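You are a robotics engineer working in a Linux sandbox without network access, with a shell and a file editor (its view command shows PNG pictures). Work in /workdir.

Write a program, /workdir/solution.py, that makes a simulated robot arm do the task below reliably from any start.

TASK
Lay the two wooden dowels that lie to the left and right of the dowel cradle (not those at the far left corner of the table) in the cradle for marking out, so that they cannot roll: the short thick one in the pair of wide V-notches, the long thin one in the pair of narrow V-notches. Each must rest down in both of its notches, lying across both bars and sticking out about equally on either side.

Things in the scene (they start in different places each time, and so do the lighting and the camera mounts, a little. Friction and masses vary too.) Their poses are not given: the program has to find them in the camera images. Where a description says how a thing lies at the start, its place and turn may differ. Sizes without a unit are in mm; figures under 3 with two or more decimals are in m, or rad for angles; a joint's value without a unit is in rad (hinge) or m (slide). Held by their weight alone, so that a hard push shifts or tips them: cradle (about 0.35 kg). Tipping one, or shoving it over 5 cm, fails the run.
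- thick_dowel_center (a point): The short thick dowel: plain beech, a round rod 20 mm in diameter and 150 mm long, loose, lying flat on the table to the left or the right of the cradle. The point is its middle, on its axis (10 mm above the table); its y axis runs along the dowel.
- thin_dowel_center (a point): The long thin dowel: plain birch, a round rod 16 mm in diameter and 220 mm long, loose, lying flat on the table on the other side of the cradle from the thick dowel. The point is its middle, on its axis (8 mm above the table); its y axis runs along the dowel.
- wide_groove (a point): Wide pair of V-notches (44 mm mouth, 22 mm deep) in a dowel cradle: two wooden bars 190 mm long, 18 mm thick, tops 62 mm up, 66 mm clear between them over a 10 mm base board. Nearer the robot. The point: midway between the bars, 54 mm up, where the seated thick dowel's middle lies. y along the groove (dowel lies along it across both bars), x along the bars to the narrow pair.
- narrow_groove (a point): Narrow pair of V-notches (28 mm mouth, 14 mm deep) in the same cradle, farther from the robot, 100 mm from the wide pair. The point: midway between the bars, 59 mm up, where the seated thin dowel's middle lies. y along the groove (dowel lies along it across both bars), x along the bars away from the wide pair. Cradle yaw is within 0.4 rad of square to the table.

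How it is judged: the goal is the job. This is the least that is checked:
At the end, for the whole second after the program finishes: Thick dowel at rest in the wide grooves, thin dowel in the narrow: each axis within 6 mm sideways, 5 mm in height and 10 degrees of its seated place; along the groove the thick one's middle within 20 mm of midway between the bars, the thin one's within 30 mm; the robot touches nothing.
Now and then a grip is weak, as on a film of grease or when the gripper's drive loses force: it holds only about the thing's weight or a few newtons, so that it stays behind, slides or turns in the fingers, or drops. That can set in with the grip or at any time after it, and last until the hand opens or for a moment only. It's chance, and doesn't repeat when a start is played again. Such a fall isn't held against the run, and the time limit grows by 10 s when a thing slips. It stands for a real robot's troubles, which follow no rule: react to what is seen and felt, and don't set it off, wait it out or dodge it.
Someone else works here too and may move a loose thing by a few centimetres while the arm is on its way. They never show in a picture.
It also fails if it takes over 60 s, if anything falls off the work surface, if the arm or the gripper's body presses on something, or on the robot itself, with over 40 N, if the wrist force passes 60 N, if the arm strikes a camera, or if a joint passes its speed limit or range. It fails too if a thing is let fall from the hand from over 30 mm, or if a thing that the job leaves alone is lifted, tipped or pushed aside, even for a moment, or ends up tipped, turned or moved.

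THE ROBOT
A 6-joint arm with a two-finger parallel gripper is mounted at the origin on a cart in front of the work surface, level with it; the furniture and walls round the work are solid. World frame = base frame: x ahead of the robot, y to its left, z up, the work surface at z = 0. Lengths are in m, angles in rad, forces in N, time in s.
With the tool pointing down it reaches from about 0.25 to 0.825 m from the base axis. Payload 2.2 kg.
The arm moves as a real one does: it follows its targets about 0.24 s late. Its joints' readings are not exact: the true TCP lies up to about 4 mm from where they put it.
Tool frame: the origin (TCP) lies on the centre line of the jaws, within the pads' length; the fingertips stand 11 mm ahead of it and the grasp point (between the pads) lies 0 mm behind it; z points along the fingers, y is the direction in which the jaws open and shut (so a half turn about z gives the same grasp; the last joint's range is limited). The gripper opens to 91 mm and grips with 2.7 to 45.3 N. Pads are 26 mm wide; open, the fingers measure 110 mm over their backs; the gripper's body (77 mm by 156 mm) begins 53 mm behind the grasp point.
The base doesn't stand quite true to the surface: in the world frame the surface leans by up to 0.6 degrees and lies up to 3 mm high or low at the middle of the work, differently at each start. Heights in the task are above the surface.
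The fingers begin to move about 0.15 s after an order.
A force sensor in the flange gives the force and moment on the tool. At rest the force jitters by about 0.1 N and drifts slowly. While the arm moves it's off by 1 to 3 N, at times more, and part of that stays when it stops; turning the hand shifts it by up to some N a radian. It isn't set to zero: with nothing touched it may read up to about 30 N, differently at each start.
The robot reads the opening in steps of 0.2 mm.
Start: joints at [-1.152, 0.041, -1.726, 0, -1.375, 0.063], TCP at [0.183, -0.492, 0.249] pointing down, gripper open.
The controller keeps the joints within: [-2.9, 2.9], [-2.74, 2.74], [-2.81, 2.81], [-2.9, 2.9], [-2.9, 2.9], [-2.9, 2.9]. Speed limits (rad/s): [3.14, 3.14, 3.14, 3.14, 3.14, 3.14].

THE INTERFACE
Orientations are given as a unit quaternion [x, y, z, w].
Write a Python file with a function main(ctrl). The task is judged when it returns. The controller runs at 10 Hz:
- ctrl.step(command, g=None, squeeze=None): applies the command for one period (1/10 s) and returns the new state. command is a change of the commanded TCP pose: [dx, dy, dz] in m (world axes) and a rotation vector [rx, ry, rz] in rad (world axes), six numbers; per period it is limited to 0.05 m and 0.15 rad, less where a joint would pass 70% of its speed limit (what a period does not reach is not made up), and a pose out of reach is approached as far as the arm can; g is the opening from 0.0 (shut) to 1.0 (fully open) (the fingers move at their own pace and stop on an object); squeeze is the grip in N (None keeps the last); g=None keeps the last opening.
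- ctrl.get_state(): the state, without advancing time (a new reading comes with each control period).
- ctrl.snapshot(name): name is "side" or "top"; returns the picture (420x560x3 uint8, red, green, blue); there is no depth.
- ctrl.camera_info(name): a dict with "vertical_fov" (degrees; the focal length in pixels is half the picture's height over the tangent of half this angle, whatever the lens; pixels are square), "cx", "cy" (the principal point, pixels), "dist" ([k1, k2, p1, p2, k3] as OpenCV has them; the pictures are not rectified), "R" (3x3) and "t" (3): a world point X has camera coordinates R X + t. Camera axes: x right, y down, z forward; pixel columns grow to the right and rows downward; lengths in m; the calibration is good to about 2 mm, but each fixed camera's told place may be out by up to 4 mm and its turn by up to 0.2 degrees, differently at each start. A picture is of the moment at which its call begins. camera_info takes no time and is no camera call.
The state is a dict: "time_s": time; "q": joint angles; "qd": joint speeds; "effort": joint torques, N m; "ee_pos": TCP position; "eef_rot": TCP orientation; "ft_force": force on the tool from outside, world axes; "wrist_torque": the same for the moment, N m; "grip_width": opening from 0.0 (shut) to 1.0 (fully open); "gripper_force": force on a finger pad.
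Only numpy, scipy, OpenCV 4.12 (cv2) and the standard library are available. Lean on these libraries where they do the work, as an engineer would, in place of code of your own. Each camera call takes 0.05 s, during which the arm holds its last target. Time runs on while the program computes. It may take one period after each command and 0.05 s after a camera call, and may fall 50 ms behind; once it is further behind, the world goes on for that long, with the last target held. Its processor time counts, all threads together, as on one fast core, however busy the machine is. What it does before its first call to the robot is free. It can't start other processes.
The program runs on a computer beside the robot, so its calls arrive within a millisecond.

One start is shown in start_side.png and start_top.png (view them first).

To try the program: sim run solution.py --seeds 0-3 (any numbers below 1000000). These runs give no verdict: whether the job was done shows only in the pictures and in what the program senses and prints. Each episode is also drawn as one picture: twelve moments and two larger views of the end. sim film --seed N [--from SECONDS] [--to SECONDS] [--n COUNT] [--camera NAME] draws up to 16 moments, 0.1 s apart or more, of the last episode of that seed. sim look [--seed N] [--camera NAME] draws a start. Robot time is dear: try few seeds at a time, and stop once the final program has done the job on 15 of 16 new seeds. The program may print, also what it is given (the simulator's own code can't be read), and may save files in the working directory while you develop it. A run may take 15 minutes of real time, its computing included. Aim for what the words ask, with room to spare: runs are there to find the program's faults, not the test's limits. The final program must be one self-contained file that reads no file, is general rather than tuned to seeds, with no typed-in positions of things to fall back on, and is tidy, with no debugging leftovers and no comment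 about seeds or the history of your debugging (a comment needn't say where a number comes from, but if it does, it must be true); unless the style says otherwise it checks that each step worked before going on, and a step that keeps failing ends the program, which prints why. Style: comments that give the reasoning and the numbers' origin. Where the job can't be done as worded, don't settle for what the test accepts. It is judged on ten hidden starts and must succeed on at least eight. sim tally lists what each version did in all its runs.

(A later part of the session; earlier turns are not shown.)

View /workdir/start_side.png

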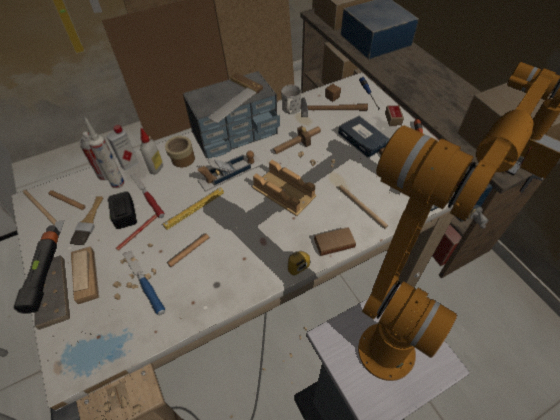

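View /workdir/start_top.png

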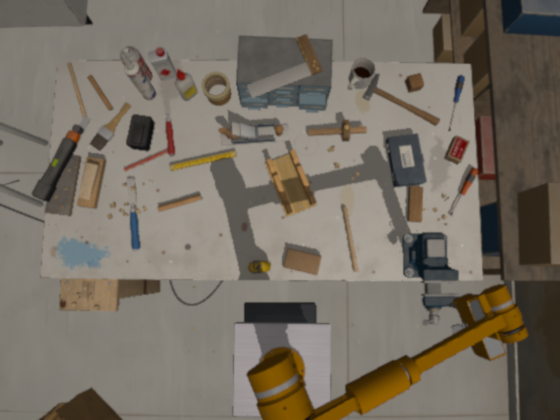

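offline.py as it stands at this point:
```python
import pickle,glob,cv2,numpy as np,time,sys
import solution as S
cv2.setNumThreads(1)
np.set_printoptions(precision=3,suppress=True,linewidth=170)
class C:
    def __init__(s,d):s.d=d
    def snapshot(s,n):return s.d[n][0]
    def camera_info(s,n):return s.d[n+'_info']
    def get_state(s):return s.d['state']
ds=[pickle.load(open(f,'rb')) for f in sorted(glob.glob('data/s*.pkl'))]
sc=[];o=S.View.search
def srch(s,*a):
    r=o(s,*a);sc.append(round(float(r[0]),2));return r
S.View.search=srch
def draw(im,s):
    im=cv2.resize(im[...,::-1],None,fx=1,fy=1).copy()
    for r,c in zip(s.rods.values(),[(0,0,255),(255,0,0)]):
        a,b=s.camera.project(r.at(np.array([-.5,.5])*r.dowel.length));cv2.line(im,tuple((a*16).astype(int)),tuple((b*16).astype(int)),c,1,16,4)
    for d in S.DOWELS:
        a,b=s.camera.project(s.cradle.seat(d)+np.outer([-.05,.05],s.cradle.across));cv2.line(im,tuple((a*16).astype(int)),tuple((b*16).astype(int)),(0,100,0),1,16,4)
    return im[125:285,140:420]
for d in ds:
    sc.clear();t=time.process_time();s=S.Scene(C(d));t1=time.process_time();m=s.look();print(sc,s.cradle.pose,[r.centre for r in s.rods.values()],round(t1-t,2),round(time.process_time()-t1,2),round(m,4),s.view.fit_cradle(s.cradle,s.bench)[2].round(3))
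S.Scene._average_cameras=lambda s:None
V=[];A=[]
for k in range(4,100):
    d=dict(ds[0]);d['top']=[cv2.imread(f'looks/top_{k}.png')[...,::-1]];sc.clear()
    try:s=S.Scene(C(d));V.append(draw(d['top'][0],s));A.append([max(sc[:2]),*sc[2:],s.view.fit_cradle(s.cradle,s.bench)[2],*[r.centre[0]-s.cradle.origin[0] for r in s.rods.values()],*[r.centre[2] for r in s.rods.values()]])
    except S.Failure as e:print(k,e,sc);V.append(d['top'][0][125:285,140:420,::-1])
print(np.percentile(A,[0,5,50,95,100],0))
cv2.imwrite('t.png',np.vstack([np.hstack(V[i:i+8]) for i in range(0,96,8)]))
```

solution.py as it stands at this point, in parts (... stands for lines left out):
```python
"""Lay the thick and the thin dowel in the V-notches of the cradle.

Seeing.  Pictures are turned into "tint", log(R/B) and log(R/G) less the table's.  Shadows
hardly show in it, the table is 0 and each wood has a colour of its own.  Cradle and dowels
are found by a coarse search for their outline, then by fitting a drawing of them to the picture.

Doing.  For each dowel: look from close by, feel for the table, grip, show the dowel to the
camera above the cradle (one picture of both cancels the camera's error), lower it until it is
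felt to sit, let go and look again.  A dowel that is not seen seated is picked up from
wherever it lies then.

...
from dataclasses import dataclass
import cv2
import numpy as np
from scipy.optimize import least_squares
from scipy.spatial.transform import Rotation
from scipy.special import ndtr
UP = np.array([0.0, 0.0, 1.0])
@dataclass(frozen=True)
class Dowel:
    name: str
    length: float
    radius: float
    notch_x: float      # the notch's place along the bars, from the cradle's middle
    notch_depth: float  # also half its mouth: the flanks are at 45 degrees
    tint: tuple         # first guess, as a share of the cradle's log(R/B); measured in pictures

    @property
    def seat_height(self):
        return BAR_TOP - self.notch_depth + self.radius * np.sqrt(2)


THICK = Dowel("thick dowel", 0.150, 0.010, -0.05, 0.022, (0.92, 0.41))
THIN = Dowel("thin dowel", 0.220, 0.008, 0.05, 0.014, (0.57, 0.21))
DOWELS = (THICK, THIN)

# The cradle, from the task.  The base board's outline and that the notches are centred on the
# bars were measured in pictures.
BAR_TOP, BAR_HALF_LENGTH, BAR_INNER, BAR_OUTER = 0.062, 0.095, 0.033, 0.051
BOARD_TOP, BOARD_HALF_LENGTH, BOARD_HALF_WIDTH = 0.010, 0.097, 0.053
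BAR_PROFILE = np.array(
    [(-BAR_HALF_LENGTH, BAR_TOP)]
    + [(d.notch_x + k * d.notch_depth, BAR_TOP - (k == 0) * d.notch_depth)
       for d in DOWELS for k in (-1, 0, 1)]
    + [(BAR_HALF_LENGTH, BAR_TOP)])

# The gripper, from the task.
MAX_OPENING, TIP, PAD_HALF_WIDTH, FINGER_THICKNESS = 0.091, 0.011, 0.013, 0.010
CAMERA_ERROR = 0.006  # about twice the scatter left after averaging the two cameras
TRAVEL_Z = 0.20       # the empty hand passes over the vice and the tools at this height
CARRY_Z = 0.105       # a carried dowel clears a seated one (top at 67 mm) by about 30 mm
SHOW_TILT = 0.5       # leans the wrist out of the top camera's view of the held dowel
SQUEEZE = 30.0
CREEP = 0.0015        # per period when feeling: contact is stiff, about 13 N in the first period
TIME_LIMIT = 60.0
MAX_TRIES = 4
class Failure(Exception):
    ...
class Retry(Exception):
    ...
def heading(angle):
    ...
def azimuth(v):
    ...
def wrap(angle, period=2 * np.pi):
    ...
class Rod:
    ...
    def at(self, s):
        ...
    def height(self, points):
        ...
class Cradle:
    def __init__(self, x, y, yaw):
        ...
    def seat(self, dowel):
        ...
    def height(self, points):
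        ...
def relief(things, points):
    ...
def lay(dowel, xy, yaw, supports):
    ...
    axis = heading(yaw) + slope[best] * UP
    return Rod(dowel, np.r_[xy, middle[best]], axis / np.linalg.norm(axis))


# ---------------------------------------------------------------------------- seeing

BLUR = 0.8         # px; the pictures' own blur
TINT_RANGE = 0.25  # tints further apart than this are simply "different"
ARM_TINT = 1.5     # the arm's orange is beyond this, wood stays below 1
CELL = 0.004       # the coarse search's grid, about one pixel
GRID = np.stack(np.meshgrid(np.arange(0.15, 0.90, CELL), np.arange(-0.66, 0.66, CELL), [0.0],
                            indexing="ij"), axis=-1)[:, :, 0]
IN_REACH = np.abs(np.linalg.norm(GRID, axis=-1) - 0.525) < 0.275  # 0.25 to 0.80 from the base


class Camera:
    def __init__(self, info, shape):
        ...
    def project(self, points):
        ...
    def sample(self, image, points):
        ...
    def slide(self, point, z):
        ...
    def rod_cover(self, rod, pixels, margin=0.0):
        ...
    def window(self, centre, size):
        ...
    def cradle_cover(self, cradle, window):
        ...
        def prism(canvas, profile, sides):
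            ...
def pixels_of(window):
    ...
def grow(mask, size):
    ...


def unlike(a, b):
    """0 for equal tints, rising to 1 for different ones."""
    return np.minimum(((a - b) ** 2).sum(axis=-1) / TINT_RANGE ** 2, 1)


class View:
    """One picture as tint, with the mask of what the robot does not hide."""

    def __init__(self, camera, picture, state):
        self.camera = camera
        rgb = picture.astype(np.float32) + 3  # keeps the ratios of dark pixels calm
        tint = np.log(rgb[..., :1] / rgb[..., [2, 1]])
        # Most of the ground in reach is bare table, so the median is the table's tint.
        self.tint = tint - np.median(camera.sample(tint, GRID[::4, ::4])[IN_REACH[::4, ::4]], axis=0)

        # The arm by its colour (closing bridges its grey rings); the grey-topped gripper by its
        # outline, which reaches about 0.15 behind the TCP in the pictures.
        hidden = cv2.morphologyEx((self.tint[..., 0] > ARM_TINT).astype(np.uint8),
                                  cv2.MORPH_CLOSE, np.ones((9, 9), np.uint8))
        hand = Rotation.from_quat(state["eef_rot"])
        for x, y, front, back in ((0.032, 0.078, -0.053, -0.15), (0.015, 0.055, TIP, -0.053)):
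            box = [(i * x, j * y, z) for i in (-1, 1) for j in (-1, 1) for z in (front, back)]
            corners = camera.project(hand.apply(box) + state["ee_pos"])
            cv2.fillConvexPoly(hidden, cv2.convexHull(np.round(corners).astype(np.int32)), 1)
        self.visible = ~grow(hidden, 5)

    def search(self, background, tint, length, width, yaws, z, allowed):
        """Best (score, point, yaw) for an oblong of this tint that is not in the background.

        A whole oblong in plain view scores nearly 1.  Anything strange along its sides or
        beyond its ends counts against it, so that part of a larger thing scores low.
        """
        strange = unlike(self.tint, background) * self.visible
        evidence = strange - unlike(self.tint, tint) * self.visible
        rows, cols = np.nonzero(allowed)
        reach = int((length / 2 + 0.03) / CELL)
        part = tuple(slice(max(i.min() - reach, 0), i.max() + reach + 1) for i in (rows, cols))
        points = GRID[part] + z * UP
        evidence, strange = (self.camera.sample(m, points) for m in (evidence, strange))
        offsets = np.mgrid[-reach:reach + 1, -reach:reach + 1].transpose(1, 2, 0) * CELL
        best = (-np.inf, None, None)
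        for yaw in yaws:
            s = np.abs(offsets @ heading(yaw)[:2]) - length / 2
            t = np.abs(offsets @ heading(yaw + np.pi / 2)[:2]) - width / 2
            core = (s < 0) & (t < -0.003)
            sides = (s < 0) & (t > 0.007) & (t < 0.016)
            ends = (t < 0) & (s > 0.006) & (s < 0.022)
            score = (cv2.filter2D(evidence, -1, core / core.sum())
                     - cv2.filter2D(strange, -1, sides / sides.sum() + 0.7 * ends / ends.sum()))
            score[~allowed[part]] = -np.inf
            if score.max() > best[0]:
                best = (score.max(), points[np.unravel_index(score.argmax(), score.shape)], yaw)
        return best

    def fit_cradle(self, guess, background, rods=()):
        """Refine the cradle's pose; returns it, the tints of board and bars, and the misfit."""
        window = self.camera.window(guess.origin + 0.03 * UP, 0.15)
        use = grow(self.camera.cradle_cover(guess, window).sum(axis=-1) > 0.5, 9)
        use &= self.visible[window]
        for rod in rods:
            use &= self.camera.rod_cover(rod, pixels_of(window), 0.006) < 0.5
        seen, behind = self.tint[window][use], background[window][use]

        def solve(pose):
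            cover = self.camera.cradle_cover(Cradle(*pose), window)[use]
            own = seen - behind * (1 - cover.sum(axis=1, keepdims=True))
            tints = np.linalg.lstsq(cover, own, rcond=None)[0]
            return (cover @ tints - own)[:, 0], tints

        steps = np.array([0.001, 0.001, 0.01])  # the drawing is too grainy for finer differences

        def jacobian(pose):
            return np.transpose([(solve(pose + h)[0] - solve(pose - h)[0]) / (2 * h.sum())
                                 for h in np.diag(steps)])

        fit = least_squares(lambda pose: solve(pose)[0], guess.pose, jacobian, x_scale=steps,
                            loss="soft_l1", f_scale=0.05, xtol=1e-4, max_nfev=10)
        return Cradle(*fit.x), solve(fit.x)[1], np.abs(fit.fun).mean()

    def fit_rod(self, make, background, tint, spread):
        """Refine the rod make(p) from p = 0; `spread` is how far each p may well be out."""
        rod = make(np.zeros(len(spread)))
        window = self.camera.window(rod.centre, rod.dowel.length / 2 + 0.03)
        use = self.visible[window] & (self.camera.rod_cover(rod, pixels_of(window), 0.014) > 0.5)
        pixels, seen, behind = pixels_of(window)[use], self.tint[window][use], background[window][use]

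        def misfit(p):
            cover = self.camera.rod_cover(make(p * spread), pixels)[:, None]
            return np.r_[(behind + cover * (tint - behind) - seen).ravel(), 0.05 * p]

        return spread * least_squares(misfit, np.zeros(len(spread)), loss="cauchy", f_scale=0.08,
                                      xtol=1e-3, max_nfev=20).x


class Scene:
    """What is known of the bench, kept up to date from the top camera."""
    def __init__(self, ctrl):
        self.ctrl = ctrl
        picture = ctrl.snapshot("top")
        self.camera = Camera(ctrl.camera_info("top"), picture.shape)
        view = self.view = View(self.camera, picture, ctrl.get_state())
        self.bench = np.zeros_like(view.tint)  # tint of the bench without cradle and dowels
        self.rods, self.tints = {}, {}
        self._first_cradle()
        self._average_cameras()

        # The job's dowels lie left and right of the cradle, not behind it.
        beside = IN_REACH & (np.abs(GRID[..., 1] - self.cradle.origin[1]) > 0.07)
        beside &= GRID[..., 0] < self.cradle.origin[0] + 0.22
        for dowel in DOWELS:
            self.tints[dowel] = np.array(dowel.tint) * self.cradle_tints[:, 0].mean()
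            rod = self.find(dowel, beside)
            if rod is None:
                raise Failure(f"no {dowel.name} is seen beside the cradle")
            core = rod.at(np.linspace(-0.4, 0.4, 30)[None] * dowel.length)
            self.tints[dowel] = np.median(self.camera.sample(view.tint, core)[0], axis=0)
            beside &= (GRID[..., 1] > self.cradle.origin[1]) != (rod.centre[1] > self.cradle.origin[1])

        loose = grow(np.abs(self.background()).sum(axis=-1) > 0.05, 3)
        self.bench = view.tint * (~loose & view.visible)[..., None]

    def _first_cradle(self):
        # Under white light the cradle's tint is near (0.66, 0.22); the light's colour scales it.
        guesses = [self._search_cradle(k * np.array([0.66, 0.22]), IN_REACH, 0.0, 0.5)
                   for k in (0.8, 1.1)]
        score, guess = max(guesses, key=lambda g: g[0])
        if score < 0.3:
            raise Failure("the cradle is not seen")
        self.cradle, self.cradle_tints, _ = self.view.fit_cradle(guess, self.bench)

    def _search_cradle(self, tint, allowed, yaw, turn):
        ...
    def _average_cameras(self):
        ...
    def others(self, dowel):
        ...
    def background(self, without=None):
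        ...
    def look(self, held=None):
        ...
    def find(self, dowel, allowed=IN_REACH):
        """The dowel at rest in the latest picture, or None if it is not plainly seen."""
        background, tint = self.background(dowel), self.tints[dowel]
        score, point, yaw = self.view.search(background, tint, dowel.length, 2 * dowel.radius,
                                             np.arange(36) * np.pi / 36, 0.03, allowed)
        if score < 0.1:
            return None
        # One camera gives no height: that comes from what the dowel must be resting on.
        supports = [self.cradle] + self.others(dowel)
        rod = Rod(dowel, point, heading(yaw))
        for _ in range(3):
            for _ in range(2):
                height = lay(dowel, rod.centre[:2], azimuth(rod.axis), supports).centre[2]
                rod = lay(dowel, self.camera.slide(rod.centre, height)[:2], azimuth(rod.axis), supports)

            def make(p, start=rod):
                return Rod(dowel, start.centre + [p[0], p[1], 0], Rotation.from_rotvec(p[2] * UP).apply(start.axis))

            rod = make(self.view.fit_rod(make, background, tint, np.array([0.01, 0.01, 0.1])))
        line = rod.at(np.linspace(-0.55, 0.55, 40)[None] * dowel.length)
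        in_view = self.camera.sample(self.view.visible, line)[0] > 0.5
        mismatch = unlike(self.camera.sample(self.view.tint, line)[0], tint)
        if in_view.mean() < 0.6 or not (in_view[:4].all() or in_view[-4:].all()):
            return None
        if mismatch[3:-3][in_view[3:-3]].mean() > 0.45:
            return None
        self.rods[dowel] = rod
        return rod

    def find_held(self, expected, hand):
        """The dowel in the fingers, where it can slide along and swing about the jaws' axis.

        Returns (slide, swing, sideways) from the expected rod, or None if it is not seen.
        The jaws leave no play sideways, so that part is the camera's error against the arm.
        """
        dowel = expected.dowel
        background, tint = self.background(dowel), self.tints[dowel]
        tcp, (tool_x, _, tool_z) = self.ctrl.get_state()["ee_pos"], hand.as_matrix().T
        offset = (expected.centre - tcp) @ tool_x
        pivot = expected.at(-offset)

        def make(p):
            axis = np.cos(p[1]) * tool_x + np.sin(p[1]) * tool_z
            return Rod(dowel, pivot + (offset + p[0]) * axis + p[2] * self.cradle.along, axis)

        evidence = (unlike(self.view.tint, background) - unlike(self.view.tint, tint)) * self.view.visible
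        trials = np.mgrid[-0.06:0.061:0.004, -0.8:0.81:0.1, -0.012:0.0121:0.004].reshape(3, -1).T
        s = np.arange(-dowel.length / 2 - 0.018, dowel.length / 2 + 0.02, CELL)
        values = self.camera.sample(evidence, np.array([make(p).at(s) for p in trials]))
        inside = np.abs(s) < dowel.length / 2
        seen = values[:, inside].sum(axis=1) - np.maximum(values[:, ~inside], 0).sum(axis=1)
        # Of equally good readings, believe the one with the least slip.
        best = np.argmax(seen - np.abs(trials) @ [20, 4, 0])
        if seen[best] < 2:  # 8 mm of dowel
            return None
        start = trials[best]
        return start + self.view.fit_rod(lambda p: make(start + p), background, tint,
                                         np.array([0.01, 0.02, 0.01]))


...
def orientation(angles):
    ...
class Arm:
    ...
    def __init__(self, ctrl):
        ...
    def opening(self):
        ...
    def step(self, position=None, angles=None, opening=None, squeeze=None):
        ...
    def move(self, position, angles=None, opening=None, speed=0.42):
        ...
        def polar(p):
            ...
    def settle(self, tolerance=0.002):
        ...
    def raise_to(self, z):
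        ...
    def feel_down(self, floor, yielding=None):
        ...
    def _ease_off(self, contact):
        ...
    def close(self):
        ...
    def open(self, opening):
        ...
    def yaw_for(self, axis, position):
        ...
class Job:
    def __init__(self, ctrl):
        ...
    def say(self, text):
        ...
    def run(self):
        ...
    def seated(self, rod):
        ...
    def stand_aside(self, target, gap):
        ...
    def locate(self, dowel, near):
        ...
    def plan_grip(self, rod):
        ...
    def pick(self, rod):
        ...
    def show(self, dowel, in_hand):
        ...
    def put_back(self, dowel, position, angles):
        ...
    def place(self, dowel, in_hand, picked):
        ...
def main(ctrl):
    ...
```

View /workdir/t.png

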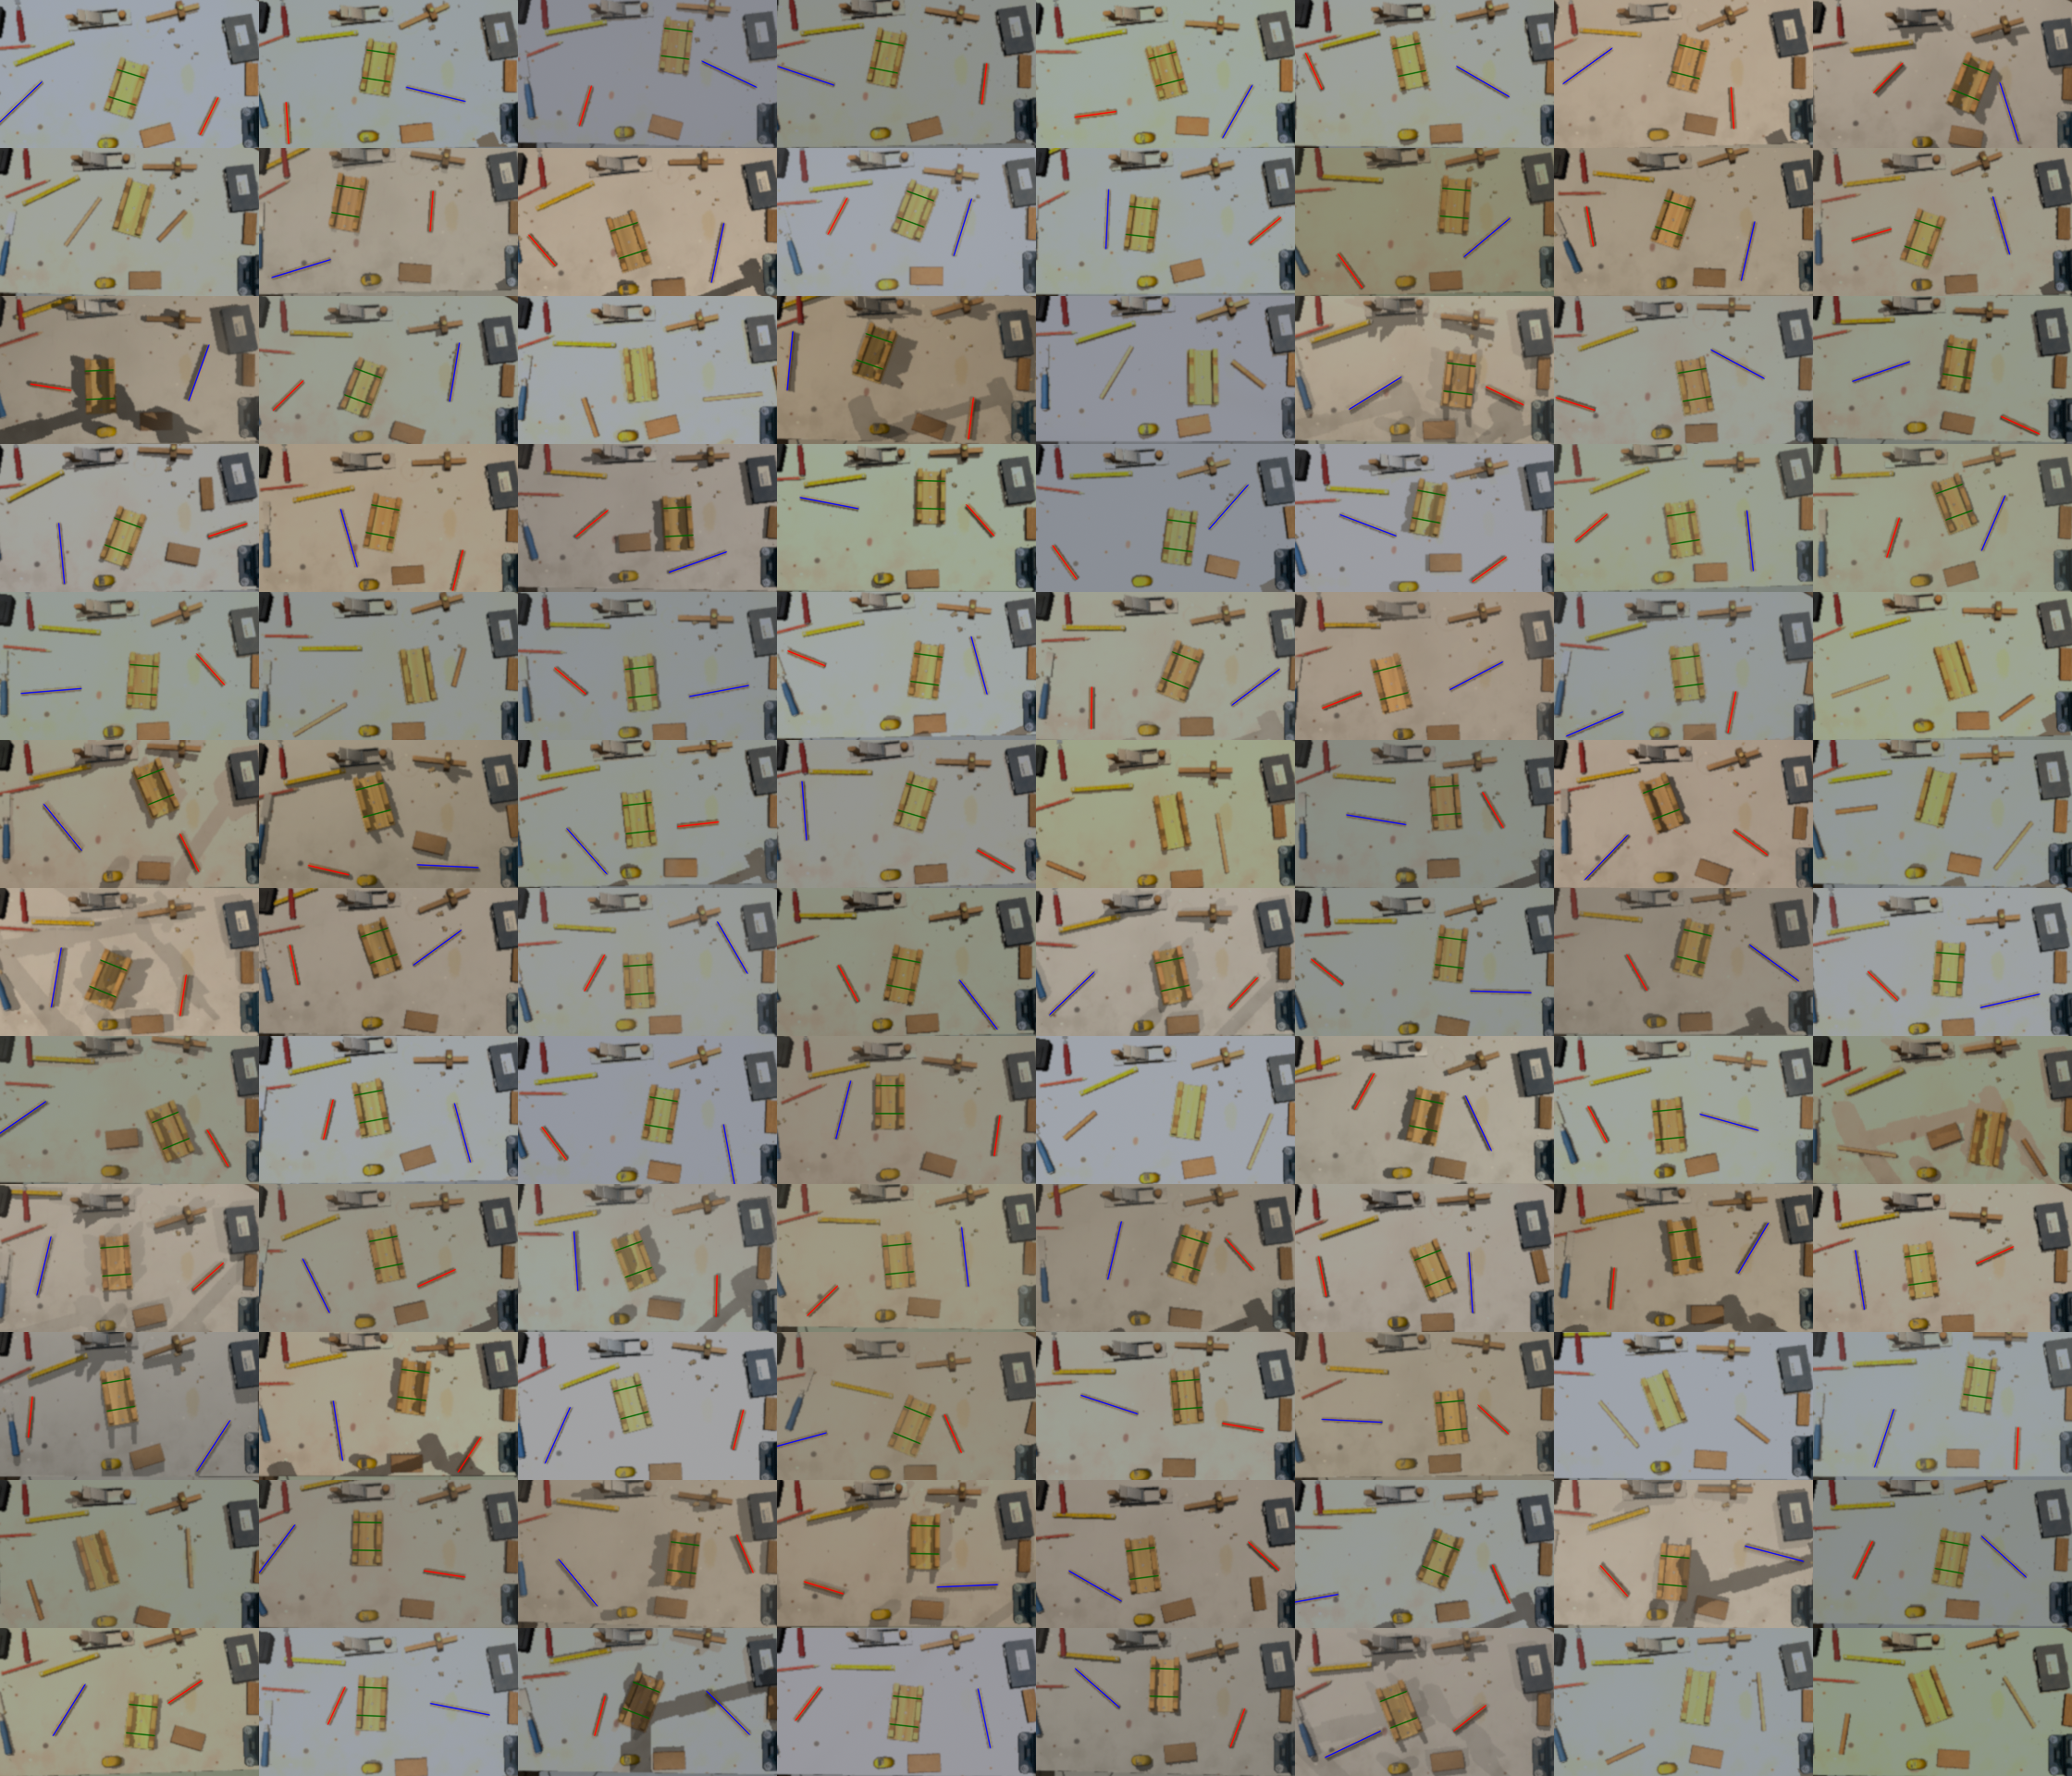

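```bash
cd /workdir; cat > f2.py <<'E'
import cv2,numpy as np
out=[]
for s in (12,24,48,51,67,84,44,60):
    im=cv2.imread(f'looks/top_{s}.png')[120:290,130:430].astype(np.float32)+3
    c=np.log(im[...,2:]/im[...,:2]);c-=np.median(c,(0,1))
    g=lambda a:cv2.cvtColor(np.clip(a,0,255).astype(np.uint8),cv2.COLOR_GRAY2BGR)
    out.append(np.hstack([im.astype(np.uint8),g(c[...,0]*200+50),g(c[...,1]*400+50)]))
cv2.imwrite('t.png',np.hstack([np.vstack(out[:4]),np.vstack(out[4:])]))
E
python3 f2.py
```

View /workdir/t.png

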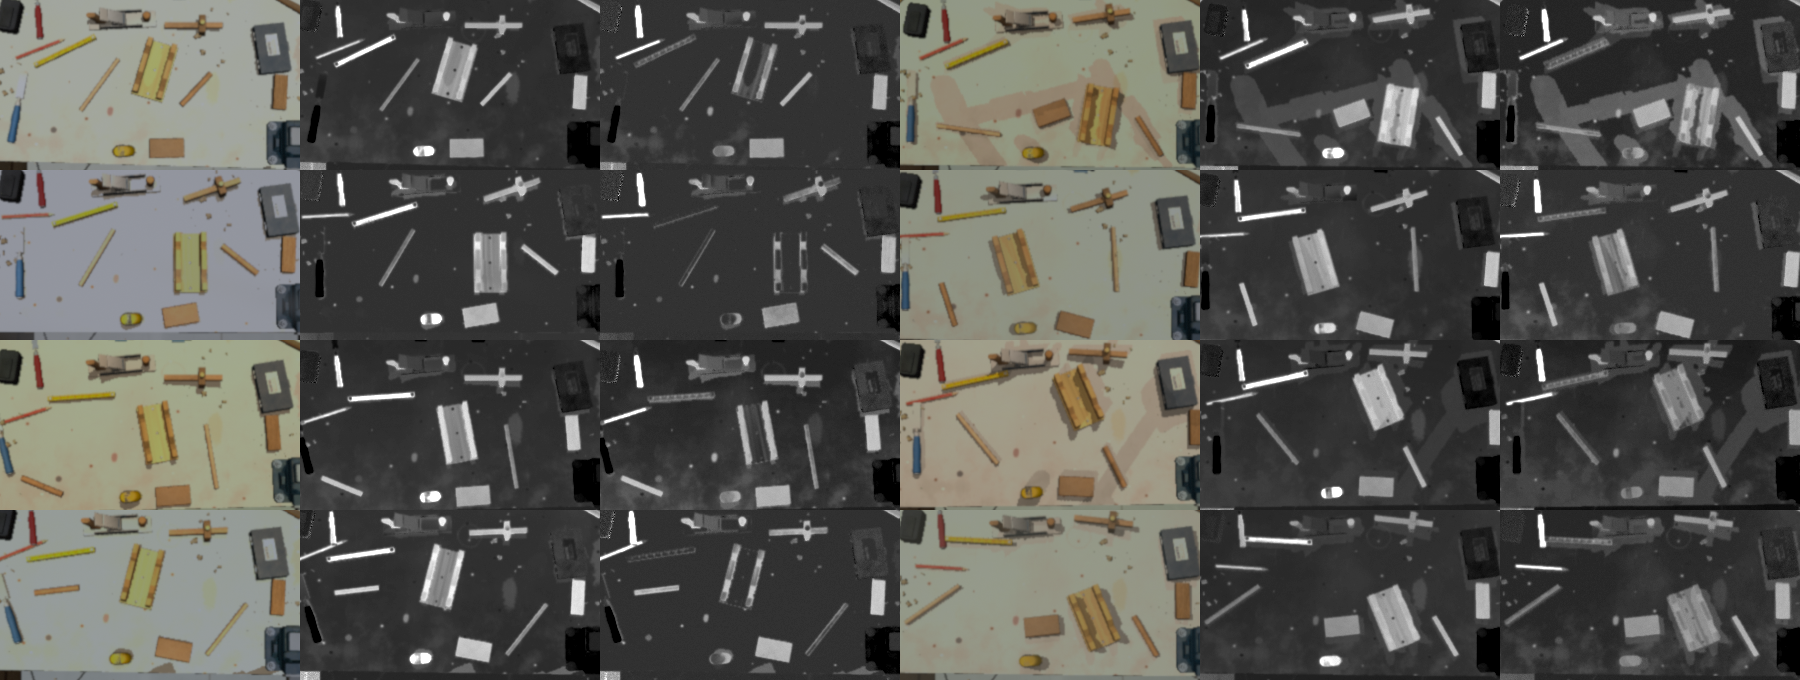

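```bash
cd /workdir; python3 - <<'E'
s=open('solution.py').read()
def R(a,b):
    global s
    assert s.count(a)==1,(a,s.count(a));s=s.replace(a,b)
R('''"tint", log(R/B) and log(R/G) less the table's.  Shadows
hardly show in it, the table is 0 and each wood has a colour of its own.  Cradle and dowels
are found by a coarse search for their outline, then by fitting a drawing of them to the picture.''',
'''"tint", log(G/B) and log(R/G) less the table's.  Shadows
hardly show in it, the table is 0 and each wood has a colour of its own.  Cradle and dowels
are found by a coarse search for their outline, then by fitting a drawing of them to the picture.''')
R("# first guess, as a share of the cradle's log(R/B); measured in pictures","# typical of the wood, measured in pictures; a first guess only")
R("(0.92, 0.41)","(0.34, 0.13)");R("(0.57, 0.21)","(0.24, 0.07)")
R("TINT_RANGE = 0.25","TINT_RANGE = 0.17")
R("ARM_TINT = 1.5     # the arm's orange is beyond this, wood stays below 1","ARM_TINT = 1.0     # the arm's orange is beyond this in log(G/B), wood stays well below")
R('''class View:''','''def unlike_wood(a, tint):
    """As `unlike`, but forgiving saturation, which varies by about a quarter with the light."""
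    strength = np.clip(a @ tint / (tint @ tint), 0.85, 1.3)
    return unlike(a, strength[..., None] * tint)


class View:''')
R("tint = np.log(rgb[..., :1] / rgb[..., [2, 1]])","# Red clips first in bright light, so its ratio counts half.\n        tint = np.log(rgb[..., [1, 0]] / rgb[..., [2, 1]]) * np.float32([1, 0.5])")
R("evidence = strange - unlike(self.tint, tint) * self.visible","evidence = strange - unlike_wood(self.tint, tint) * self.visible")
R("f_scale=0.05","f_scale=0.03");R("f_scale=0.08","f_scale=0.05");R("0.05 * p]","0.03 * p]")
R("np.array(dowel.tint) * self.cradle_tints[:, 0].mean()","np.array(dowel.tint)")
R(".sum(axis=-1) > 0.05, 3)",".sum(axis=-1) > 0.03, 3)")
R('''        # Under white light the cradle's tint is near (0.66, 0.22); the light's colour scales it.
        guesses = [self._search_cradle(k * np.array([0.66, 0.22]), IN_REACH, 0.0, 0.5)
                   for k in (0.8, 1.1)]
        score, guess = max(guesses, key=lambda g: g[0])
        if score < 0.3:''','''        score, guess = self._search_cradle(CRADLE_TINT, IN_REACH, 0.0, 0.5)
        if score < 0.2:''')
R("BAR_PROFILE = np","CRADLE_TINT = np.array([0.44, 0.11])\nBAR_PROFILE = np")
R("# The cradle, from the task.  The base board's outline and that the notches are centred on the\n# bars were measured in pictures.","# The cradle, from the task.  Its tint, the base board's outline and that the notches are centred\n# on the bars were measured in pictures.")
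R("mismatch = unlike(","mismatch = unlike_wood(")
R("(unlike(self.view.tint, background) - unlike(self.view.tint, tint)) * self.view.visible","unlike(self.view.tint, background) - unlike_wood(self.view.tint, tint)\n        evidence *= self.view.visible")
open('solution.py','w').write(s)
E
sed -i 's/max(sc\[:2\]),\*sc\[2:\]/*sc/' offline.py; OMP_NUM_THREADS=1 OPENBLAS_NUM_THREADS=1 python3 offline.py
```

View /workdir/t.png

```text
[0.92, 0.76, 0.87] [ 0.486  0.028 -0.389] [array([ 0.52 , -0.233,  0.01 ]), array([0.543, 0.364, 0.008])] 0.66 0.02 0.0 0.012
[0.92, 0.82, 0.8] [ 0.505 -0.131  0.064] [array([ 0.595, -0.295,  0.01 ]), array([0.513, 0.171, 0.008])] 0.65 0.02 0.0003 0.014
[0.92, 0.9, 0.81] [ 0.555  0.002 -0.328] [array([ 0.467, -0.182,  0.01 ]), array([0.449, 0.412, 0.008])] 0.68 0.02 0.0 0.013
[0.88, 0.89, 0.88] [ 0.51  -0.025  0.359] [array([ 0.43, -0.32,  0.01]), array([0.575, 0.34 , 0.008])] 0.67 0.02 0.0 0.015
[0.92, 0.79, 0.77] [ 0.547 -0.09  -0.374] [array([0.566, 0.206, 0.01 ]), array([ 0.448, -0.23 ,  0.008])] 0.68 0.02 0.0 0.014
[0.93, 0.83, 0.61] [0.502 0.093 0.022] [array([0.501, 0.275, 0.01 ]), array([ 0.547, -0.271,  0.008])] 0.7 0.02 0.0 0.019
[0.84, 0.79, 0.78] [ 0.603 -0.104 -0.109] [array([0.376, 0.273, 0.01 ]), array([ 0.486, -0.22 ,  0.008])] 0.62 0.02 0.0 0.017
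[0.91, 0.88, 0.81] [ 0.611  0.102 -0.308] [array([ 0.383, -0.254,  0.01 ]), array([0.58 , 0.417, 0.008])] 0.67 0.02 0.0 0.018
[[ 0.48   0.59   0.42   0.012 -0.247 -0.239  0.01   0.008]
 [ 0.607  0.657  0.66   0.013 -0.231 -0.177  0.01   0.008]
 [ 0.815  0.81   0.81   0.018 -0.062 -0.051  0.01   0.008]
 [ 0.93   0.903  0.903  0.026  0.038  0.056  0.01   0.008]
 [ 0.95   0.95   0.95   0.035  0.109  0.127  0.01   0.008]]
```

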